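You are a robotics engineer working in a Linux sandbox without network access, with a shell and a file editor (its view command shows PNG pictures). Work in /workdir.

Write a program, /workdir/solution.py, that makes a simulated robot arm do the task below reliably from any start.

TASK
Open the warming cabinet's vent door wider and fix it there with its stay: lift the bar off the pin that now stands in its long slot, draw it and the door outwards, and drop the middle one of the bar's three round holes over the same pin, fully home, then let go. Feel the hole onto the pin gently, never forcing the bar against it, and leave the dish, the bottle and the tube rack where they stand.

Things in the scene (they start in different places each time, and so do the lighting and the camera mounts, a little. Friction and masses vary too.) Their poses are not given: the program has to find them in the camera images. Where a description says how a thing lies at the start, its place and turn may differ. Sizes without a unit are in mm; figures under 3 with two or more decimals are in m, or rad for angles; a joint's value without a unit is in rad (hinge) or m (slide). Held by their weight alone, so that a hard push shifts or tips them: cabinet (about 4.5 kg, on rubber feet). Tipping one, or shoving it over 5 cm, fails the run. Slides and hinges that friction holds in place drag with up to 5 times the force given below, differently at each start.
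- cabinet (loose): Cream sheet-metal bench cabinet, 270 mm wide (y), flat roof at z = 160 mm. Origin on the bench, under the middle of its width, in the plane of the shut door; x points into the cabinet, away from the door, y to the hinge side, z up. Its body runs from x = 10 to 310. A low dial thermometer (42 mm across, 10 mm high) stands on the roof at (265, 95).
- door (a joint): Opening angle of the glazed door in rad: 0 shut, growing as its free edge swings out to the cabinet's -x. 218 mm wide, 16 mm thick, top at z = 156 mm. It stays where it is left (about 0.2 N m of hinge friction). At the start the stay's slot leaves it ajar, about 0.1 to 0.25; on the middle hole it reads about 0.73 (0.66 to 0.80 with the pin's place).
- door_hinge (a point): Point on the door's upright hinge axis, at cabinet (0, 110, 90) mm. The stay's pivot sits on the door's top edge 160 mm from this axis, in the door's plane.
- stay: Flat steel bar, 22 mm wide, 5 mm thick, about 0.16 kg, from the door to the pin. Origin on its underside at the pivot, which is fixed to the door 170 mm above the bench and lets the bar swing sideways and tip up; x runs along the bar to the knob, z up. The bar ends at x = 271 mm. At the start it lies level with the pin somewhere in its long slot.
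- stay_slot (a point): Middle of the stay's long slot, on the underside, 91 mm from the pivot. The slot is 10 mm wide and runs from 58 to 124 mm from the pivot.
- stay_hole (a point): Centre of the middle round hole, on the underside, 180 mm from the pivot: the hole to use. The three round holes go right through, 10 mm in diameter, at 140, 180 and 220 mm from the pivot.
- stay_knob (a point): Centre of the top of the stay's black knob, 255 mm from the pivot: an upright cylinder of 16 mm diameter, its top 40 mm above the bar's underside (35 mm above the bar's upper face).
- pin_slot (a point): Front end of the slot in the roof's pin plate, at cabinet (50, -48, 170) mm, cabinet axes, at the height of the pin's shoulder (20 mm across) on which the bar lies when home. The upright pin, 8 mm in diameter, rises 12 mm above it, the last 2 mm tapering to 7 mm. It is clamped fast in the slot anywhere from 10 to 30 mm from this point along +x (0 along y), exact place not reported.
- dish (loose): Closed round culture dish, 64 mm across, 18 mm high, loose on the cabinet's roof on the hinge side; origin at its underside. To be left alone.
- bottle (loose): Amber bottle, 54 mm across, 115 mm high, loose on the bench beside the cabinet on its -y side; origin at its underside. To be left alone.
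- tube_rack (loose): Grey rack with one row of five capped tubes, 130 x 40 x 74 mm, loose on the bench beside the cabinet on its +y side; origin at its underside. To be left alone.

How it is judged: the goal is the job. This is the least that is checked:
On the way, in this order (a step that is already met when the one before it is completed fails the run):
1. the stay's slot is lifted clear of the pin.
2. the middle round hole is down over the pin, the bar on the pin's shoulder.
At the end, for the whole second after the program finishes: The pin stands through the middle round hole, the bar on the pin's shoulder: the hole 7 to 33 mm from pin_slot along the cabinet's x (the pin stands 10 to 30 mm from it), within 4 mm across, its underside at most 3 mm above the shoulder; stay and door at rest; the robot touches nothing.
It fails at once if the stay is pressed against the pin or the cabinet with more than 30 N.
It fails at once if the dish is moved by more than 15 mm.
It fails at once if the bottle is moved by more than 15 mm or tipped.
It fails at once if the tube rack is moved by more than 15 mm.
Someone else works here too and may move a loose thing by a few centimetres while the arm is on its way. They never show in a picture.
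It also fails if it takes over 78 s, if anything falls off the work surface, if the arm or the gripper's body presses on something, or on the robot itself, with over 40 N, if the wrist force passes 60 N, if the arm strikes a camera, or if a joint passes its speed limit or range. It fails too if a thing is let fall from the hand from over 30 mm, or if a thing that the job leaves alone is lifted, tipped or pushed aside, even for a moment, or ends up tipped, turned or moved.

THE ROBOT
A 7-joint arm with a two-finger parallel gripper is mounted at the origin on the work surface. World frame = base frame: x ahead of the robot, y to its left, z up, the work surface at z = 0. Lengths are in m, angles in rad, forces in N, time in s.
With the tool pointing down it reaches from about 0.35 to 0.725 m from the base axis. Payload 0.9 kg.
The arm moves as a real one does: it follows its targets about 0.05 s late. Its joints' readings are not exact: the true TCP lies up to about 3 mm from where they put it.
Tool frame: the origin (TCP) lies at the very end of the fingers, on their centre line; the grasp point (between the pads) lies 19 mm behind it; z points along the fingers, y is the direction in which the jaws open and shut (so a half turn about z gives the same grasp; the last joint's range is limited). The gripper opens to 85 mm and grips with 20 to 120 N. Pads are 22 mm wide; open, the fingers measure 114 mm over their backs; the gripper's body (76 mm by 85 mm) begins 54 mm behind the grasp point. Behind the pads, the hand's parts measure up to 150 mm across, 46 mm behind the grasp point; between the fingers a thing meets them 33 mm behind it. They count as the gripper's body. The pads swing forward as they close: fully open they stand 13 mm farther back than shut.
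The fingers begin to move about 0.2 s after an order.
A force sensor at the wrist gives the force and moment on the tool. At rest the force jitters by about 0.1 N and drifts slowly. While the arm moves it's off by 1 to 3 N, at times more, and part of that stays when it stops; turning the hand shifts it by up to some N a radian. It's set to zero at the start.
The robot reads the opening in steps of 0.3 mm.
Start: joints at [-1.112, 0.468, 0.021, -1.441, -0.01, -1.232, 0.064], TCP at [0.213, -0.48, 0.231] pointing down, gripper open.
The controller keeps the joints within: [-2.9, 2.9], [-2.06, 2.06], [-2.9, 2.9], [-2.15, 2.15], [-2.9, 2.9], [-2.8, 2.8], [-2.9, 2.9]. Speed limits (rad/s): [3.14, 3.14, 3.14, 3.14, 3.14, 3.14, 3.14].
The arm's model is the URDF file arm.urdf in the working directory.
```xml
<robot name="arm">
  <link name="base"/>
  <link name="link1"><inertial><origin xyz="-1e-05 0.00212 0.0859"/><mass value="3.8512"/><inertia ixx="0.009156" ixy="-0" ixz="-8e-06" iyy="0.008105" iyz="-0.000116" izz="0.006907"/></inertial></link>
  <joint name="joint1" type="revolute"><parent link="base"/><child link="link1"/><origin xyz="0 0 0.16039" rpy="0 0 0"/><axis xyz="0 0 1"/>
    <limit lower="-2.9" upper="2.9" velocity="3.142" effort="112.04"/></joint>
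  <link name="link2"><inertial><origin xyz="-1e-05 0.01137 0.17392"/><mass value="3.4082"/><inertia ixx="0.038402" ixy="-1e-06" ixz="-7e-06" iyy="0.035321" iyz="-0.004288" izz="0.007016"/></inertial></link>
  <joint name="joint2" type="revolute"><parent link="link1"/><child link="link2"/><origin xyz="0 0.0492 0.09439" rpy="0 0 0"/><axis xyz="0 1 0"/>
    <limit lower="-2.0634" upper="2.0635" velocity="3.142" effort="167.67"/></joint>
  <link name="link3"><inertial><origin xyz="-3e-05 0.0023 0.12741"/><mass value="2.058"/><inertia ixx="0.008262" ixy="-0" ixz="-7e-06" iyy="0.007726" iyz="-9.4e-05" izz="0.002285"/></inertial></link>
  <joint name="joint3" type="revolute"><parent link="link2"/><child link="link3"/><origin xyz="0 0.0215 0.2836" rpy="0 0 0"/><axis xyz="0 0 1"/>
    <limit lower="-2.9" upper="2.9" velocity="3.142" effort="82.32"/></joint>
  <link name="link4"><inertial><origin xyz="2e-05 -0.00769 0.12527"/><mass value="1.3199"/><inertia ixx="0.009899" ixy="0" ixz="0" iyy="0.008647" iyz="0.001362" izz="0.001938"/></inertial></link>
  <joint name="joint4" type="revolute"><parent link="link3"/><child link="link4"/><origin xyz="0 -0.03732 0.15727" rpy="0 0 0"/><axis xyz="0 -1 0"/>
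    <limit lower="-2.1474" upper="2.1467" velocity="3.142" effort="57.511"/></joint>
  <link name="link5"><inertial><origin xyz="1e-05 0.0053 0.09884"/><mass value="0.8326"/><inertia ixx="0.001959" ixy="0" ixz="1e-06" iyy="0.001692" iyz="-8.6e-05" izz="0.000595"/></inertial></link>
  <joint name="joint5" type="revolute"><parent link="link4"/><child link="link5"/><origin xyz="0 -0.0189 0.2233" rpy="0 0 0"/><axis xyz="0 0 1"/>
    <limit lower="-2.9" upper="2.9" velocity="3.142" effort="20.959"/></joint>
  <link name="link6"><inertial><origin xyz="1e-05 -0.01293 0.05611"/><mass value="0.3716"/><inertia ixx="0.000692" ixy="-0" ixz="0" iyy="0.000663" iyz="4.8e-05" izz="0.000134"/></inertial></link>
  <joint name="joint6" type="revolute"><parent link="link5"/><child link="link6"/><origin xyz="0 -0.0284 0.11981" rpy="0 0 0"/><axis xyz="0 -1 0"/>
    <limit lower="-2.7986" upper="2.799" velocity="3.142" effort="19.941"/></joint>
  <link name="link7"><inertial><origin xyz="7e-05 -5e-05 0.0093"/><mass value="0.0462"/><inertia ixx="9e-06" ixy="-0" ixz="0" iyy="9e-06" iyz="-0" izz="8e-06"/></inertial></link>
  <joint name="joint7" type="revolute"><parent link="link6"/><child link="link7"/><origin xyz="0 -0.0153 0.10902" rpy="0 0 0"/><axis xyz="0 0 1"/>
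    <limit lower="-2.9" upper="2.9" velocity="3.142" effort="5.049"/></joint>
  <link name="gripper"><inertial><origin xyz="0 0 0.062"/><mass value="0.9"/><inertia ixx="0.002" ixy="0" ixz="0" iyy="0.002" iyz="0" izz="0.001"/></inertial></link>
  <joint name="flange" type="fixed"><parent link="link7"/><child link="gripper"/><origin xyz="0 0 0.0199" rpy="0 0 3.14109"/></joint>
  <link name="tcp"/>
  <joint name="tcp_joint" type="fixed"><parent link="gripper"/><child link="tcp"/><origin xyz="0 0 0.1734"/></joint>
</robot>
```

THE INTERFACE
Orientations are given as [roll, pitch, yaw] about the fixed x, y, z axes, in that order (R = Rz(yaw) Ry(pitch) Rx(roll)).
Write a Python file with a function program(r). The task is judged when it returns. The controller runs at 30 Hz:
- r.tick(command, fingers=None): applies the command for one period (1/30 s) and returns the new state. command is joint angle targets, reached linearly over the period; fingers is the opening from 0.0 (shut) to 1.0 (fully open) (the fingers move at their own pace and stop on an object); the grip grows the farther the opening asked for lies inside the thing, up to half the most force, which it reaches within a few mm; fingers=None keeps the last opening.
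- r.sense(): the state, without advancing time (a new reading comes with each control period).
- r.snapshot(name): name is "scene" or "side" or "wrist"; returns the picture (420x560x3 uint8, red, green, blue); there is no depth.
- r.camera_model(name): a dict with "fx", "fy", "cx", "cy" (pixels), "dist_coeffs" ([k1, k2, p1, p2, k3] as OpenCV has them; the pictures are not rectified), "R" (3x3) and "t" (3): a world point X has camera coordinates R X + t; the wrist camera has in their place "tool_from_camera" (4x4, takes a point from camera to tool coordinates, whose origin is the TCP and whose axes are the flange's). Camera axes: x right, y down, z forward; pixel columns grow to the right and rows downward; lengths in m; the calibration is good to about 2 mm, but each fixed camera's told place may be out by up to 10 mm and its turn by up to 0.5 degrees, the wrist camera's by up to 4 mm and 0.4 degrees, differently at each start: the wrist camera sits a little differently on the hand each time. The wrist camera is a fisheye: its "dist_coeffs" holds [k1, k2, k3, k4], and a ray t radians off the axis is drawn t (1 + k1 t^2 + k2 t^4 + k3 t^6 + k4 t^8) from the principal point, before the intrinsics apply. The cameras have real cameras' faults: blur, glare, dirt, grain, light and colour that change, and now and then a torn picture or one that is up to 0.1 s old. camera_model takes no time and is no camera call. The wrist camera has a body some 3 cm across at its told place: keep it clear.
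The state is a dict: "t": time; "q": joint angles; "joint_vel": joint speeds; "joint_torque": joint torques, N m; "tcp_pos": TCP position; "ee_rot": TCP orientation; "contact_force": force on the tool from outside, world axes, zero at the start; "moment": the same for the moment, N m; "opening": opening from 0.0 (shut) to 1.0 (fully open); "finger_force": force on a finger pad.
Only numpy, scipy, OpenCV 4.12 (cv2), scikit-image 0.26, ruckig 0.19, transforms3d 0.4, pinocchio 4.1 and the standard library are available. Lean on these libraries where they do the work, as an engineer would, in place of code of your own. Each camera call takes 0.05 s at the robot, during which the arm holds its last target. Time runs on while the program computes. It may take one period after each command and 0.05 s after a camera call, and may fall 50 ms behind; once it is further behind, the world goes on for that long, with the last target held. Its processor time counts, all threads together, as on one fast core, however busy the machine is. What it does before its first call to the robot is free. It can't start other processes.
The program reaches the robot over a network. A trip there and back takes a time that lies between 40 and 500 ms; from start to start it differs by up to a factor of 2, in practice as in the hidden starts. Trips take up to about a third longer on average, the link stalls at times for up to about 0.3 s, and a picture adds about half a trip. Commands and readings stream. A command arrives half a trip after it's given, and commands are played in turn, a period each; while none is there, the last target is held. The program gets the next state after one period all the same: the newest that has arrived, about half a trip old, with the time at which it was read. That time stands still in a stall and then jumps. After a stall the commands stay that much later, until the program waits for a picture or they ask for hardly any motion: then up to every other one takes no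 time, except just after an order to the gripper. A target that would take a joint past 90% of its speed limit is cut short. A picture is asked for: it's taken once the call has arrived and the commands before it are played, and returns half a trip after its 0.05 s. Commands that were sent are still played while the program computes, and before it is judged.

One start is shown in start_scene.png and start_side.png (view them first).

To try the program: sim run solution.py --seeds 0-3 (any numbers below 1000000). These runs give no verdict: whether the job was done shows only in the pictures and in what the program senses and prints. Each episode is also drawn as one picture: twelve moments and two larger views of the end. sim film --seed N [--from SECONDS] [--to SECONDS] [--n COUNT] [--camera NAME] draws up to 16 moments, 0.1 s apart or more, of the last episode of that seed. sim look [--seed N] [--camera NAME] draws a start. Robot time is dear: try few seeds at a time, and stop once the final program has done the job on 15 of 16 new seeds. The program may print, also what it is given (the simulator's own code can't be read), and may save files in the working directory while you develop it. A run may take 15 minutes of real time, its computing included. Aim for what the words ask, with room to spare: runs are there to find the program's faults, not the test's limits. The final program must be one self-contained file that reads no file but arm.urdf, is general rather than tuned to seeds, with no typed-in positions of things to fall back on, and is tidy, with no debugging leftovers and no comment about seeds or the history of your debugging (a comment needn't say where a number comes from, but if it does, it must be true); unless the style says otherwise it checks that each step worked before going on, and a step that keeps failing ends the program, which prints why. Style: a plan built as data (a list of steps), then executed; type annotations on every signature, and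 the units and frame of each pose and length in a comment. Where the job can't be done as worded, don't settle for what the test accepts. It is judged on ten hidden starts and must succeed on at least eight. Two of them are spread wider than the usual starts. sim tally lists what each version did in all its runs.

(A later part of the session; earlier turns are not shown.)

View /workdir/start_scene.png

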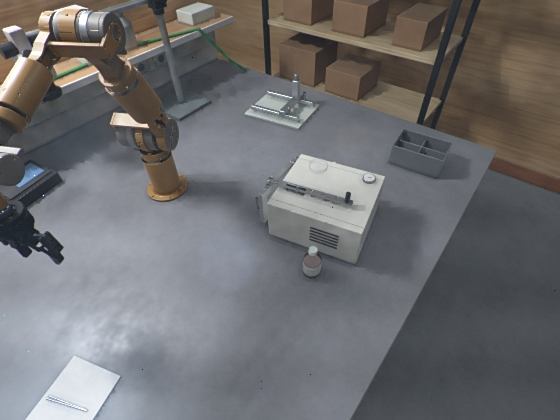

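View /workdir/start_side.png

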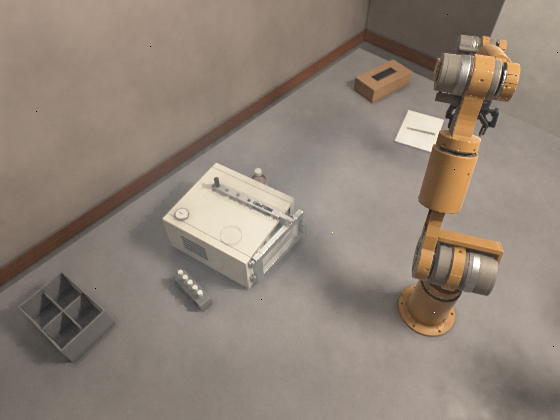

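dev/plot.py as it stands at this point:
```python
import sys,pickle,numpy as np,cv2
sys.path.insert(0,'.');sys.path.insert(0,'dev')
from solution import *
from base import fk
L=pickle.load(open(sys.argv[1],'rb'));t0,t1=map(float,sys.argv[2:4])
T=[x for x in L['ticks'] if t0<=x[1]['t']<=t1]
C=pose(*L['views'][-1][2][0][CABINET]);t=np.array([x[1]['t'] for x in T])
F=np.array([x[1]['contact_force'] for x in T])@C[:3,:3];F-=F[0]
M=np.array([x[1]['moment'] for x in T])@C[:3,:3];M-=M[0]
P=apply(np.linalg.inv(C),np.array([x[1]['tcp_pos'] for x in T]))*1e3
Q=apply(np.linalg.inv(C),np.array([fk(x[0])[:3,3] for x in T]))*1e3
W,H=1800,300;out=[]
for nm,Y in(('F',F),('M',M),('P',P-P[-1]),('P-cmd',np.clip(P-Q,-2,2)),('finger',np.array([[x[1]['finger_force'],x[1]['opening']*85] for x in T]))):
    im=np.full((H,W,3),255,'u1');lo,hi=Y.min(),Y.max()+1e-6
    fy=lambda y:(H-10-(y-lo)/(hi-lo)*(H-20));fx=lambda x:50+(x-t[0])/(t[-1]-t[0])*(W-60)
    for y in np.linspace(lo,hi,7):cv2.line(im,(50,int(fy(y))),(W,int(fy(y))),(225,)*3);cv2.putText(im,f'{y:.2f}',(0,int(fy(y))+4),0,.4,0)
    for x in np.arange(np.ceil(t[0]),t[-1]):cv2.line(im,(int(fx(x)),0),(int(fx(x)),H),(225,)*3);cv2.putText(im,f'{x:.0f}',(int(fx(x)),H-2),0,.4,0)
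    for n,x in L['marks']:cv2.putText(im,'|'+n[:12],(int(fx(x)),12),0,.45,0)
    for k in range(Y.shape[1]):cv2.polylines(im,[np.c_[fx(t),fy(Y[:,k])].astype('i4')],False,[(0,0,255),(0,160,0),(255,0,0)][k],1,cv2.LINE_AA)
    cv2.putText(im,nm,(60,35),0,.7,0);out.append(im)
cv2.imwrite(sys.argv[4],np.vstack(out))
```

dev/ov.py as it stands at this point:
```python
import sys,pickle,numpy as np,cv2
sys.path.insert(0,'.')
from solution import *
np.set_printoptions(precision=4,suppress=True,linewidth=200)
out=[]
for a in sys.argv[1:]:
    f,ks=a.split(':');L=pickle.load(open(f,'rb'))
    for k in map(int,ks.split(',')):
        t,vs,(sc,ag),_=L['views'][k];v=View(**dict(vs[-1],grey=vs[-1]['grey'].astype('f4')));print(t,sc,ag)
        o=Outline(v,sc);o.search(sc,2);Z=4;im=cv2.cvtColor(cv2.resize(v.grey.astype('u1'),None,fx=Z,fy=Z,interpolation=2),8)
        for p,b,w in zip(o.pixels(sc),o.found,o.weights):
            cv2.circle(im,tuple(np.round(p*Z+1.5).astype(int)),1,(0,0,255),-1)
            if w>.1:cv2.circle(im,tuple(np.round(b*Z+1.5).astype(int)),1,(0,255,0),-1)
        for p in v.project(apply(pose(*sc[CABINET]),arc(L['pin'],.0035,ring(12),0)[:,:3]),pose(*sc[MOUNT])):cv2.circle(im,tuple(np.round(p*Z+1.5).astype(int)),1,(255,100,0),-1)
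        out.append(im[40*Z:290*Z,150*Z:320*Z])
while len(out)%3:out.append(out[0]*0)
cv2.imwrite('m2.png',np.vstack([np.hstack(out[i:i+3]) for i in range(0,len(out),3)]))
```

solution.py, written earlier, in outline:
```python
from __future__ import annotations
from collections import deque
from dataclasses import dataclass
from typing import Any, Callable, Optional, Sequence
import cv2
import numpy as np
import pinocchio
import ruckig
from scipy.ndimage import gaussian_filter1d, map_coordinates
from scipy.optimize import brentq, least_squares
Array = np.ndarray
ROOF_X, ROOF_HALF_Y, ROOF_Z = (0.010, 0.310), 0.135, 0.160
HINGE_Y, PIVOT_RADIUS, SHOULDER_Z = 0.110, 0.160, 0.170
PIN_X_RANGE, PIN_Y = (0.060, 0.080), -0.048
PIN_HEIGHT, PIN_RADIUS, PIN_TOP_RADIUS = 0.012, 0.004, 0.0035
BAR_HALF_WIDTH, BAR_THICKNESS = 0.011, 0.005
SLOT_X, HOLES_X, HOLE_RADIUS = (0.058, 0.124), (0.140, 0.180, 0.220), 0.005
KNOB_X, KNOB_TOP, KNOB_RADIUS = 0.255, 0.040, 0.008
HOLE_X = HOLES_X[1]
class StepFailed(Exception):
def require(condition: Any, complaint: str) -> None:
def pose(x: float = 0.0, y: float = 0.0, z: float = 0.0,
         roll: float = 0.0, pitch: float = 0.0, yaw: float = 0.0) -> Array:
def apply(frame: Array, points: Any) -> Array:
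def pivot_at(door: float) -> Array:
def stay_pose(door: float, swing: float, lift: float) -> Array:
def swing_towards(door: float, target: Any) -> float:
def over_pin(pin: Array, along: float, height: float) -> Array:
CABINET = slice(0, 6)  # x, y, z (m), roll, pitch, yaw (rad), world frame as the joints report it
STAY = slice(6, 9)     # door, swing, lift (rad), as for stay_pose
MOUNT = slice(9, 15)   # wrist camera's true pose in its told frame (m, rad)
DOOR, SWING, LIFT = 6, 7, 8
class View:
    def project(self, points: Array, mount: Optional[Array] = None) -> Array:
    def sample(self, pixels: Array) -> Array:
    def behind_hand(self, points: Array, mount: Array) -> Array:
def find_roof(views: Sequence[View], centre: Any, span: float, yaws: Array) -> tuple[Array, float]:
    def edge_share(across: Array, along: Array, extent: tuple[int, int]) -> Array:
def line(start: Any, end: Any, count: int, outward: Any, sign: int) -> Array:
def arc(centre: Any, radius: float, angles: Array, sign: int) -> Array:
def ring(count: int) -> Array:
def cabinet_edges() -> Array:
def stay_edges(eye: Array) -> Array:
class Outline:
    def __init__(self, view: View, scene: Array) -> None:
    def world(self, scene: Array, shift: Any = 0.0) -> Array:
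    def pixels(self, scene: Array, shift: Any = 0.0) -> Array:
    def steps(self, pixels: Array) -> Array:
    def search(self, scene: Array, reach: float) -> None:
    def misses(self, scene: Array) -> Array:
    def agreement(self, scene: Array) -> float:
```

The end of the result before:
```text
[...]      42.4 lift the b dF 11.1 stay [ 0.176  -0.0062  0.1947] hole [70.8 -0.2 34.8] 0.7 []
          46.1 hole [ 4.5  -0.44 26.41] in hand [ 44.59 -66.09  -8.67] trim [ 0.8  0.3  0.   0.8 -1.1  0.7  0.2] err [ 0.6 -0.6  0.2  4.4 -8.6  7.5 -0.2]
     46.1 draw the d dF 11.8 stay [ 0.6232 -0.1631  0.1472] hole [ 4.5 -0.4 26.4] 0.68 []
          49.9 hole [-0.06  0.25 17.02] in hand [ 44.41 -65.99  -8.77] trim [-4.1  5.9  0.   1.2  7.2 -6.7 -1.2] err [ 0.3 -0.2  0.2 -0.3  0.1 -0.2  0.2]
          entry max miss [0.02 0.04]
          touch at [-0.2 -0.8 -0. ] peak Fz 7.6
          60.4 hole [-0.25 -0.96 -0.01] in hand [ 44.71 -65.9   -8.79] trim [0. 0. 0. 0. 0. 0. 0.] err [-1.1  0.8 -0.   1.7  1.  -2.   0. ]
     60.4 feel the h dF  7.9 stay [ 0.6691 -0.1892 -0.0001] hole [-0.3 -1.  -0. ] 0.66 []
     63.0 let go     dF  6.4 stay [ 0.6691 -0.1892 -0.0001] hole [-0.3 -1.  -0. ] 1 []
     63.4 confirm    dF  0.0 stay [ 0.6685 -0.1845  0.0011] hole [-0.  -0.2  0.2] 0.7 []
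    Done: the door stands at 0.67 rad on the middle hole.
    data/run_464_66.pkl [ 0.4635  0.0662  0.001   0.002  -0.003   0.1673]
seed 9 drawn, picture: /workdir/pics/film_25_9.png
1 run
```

```bash
cd /workdir; cat > dev/bias.py <<'E'
import sys,pickle,glob,numpy as np
sys.path.insert(0,'.');import solution as S;from solution import *
np.set_printoptions(precision=2,suppress=True,linewidth=220)
mk=lambda v:View(**dict(v,grey=v['grey'].astype('f4')))
for f in sorted(glob.glob('data/run_*')):
    L=pickle.load(open(f,'rb'));k=[i for i,v in enumerate(L['views']) if len(v[1])==3][-1]
    t,vs,(sc,_),_=L['views'][k]
    if len(L['views'])<k+12: continue
    V=[mk(v) for v in vs]+[mk(L['views'][k+8][1][0]),mk(L['views'][k+10][1][0])]
    sc=sc.copy();sc,_=fit_scene(V,sc,sc,spread_of((.1,.1,0),True),(3,2,2))
    O=[Outline(v,sc) for v in V];[o.search(sc,2) for o in O];base=[o.points.copy() for o in O];m0=dict(V[0].model)
    def res(x):
        s=sc.copy();s[np.arange(15)!=8]+=x[:14]*1e-3;e=x[14:];out=[x[:14]/np.array([20,20,3,4,4,100,100,100,3,3,3,5,5,5]),e/5]
        for o,b in zip(O,base):
            p=b.copy();c=~o.on_stay
            p[c&(abs(b[:,0]-.01)<1e-6),0]-=e[0]*1e-3;p[c&(abs(b[:,0]-.31)<1e-6),0]+=e[1]*1e-3
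            m=c&(abs(abs(b[:,1])-.135)<1e-6);p[m,1]+=np.sign(b[m,1])*e[2]*1e-3
            o.points=p;o.view.model=dict(m0,fx=m0['fx']*(1+e[3]*1e-3),fy=m0['fy']*(1+e[3]*1e-3),cx=m0['cx']+e[4]*.1,cy=m0['cy']+e[5]*.1,dist_coeffs=m0['dist_coeffs']+[e[6]*1e-3,0,0,0])
            r=o.misses(s)/.5;out.append(o.weights*r/(1+r*r)**.4)
        return np.concatenate(out)
    r=least_squares(res,np.zeros(21));print(f,'front,back,side,f,cx,cy,k1',r.x[14:],'cost',round(.5*(res(np.zeros(21))**2).sum()),round(r.cost),'dz,roll,pitch',(sc[2:5]*1e3+r.x[2:5]))
    res(np.zeros(21))
    ev=[(v[0],mk(v[1][0]),v[2][0]) for v in [L['views'][i] for i in (k+8,k+10,k+11,-2,-1)]]
    print('     survey pin',find_pin([mk(v) for v in vs],L['views'][k][2][0])[0][:2]*1e3,'| per view',*[f'{(find_pin([v],s)[0][:2]*1e3)}{find_pin([v],s)[1]:.1f}' for t,v,s in ev])
E
OMP_NUM_THREADS=1 python3 dev/bias.py; python3 dev/plot.py data/run_444_53.pkl 32 44 m.png;  python3 dev/plot.py data/run_464_66.pkl 22 60 m3.png; python3 dev/ov.py data/run_444_53.pkl:-3,-2,-1 data/run_433_52.pkl:15,17,-3
```

View /workdir/m.png

View /workdir/m3.png

View /workdir/m2.png

```text
data/run_433_52.pkl front,back,side,f,cx,cy,k1 [ 0.59 -0.79 -0.66 -1.27  0.72 -1.66 -0.84] cost 159 145 dz,roll,pitch [ 0.42  2.47 -4.1 ]
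     survey pin [ 67.  -48.6] | per view [ 67.2 -48.4]0.7 [ 67.4 -48.6]0.6 [ 78.6 -46.4]0.6 [ 66.8 -48. ]0.3 [ 68.  -47.8]0.3
data/run_434_182.pkl front,back,side,f,cx,cy,k1 [ 0.01 -0.6  -0.76 -2.96  0.54  1.5   1.09] cost 158 139 dz,roll,pitch [-0.39  3.05 -3.  ]
     survey pin [ 76.8 -48.6] | per view [ 76.8 -47.8]0.6 [ 77.2 -48.4]0.6 [ 77.2 -48.4]0.6 [ 77.2 -47.4]0.5 [ 77.2 -47.2]0.6
data/run_444_53.pkl front,back,side,f,cx,cy,k1 [-1.05  1.28 -0.28 -2.74  0.02 -1.56  1.01] cost 142 133 dz,roll,pitch [ 3.08 -0.99 -5.28]
     survey pin [ 67.8 -48.2] | per view [ 67.8 -48. ]0.5 [ 68.2 -48. ]0.6 [ 67.8 -48. ]0.6 [ 68.6 -47.6]0.7 [ 68.8 -47.6]0.6
data/run_449_-127.pkl front,back,side,f,cx,cy,k1 [-2.17  2.56 -0.08 -3.81  2.59 -1.6   2.37] cost 146 137 dz,roll,pitch [ 0.14  1.25 -6.49]
     survey pin [ 74.2 -48.4] | per view [ 74.4 -48.6]0.8 [ 74.8 -48.4]0.8 [ 74.8 -48.4]0.7 [ 74.6 -48. ]0.5 [ 74.4 -48. ]0.5
data/run_450_-127.pkl front,back,side,f,cx,cy,k1 [-1.91  2.14 -0.15 -4.41  2.78 -1.98  2.5 ] cost 142 133 dz,roll,pitch [-0.83  1.22 -6.65]
     survey pin [ 74.2 -48.4] | per view [ 74.2 -48.6]0.8 [ 74.8 -48.4]0.8 [ 74.6 -48.6]0.7 [ 74.4 -47.6]0.5 [ 74.2 -48. ]0.6
data/run_460_-68.pkl front,back,side,f,cx,cy,k1 [-0.51  1.24 -0.05 -0.16  0.86 -0.81 -0.39] cost 147 141 dz,roll,pitch [-0.18  1.95 -5.41]
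     survey pin [ 78.  -48.2] | per view [ 78.2 -47.6]0.7 [ 78.2 -47.4]0.6 [ 78.2 -47.6]0.6 [ 78.4 -47.4]0.7 [ 78.2 -47.4]0.7
data/run_462_47.pkl front,back,side,f,cx,cy,k1 [ 1.53 -1.9  -0.71 -1.46 -0.8  -0.38  0.4 ] cost 179 163 dz,roll,pitch [-0.76  2.36 -5.38]
     survey pin [ 66.8 -48.8] | per view [ 67.2 -48.6]0.8 [ 78.2 -46.6]0.7 [ 67.2 -48.6]0.6 [ 66.8 -48. ]0.6 [ 67.  -47.6]0.7
data/run_464_66.pkl front,back,side,f,cx,cy,k1 [-0.28 -0.49 -0.64 -0.2   1.76 -1.53  0.67] cost 150 140 dz,roll,pitch [ 0.66  0.74 -3.67]
     survey pin [ 77.8 -48.4] | per view [ 77.8 -47.6]0.5 [ 74.8 -46.4]0.2 [ 77.4 -47.8]0.4 [ 79.4 -46.6]0.2 [ 78.2 -47.6]0.3
data/run_483_-25.pkl front,back,side,f,cx,cy,k1 [ 0.18 -0.41 -0.63 -3.19  2.21 -1.    0.89] cost 162 146 dz,roll,pitch [ 0.09  2.85 -2.92]
     survey pin [ 68.  -48.6] | per view [ 68.2 -48. ]0.7 [ 68.4 -48.2]0.6 [ 68.2 -48. ]0.7 [ 68. -47.]0.8 [ 68.2 -47.2]0.7
data/run_486_-14.pkl front,back,side,f,cx,cy,k1 [ 1.6  -1.98 -0.67 -1.48  0.37 -0.62 -0.7 ] cost 176 163 dz,roll,pitch [ 0.58  0.12 -4.79]
     survey pin [ 72.  -48.8] | per view [ 72.4 -48.6]0.8 [ 72.2 -48.6]0.7 [ 72.4 -48.4]0.7 [ 72.4 -47.6]0.2 [ 72.2 -47.2]0.5
data/run_489_169.pkl front,back,side,f,cx,cy,k1 [-1.51  1.52 -0.41 -1.33 -0.29 -4.41 -0.14] cost 155 145 dz,roll,pitch [-2.    3.94 -4.91]
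     survey pin [ 67. -48.] | per view [ 67. -48.]0.6 [ 67.6 -47.8]0.7 [ 67.6 -48. ]0.7 [ 67.4 -47.4]0.7 [ 67.6 -47.8]0.8
32.0417 [ 0.4437  0.0527  0.0017  0.004  -0.0054  0.2738  0.7161 -0.2124  0.0931  0.0031 -0.002  -0.0017  0.0023  0.0009 -0.0008] 0.6826923076923077
41.9333 [ 0.444   0.0527  0.002   0.0038 -0.0048  0.2739  0.7269 -0.2144  0.004   0.0031 -0.002  -0.0017  0.0023  0.0009 -0.0008] 0.7692307692307693
44.975 [ 0.444   0.0529  0.0014  0.0032 -0.0056  0.2728  0.7222 -0.2137 -0.0024  0.0031 -0.002  -0.0017  0.0023  0.0009 -0.0008] 0.8863636363636364
18.3917 [ 0.4326  0.0519  0.0004  0.0031 -0.0056  0.1704  0.2183 -0.0328  0.0002  0.0015 -0.0017  0.0002  0.0031 -0.0029 -0.002 ] 0.6634615384615384
27.5833 [ 0.4331  0.0518  0.0004  0.0023 -0.0066  0.1714  0.7303 -0.2306  0.1357  0.0015 -0.0017  0.0002  0.0031 -0.0029 -0.002 ] 0.7403846153846154
51.5417 [ 0.4332  0.0519  0.0002  0.0032 -0.0071  0.1715  0.7393 -0.2302  0.0946  0.0015 -0.0017  0.0002  0.0031 -0.0029 -0.002 ] 0.7019230769230769
```

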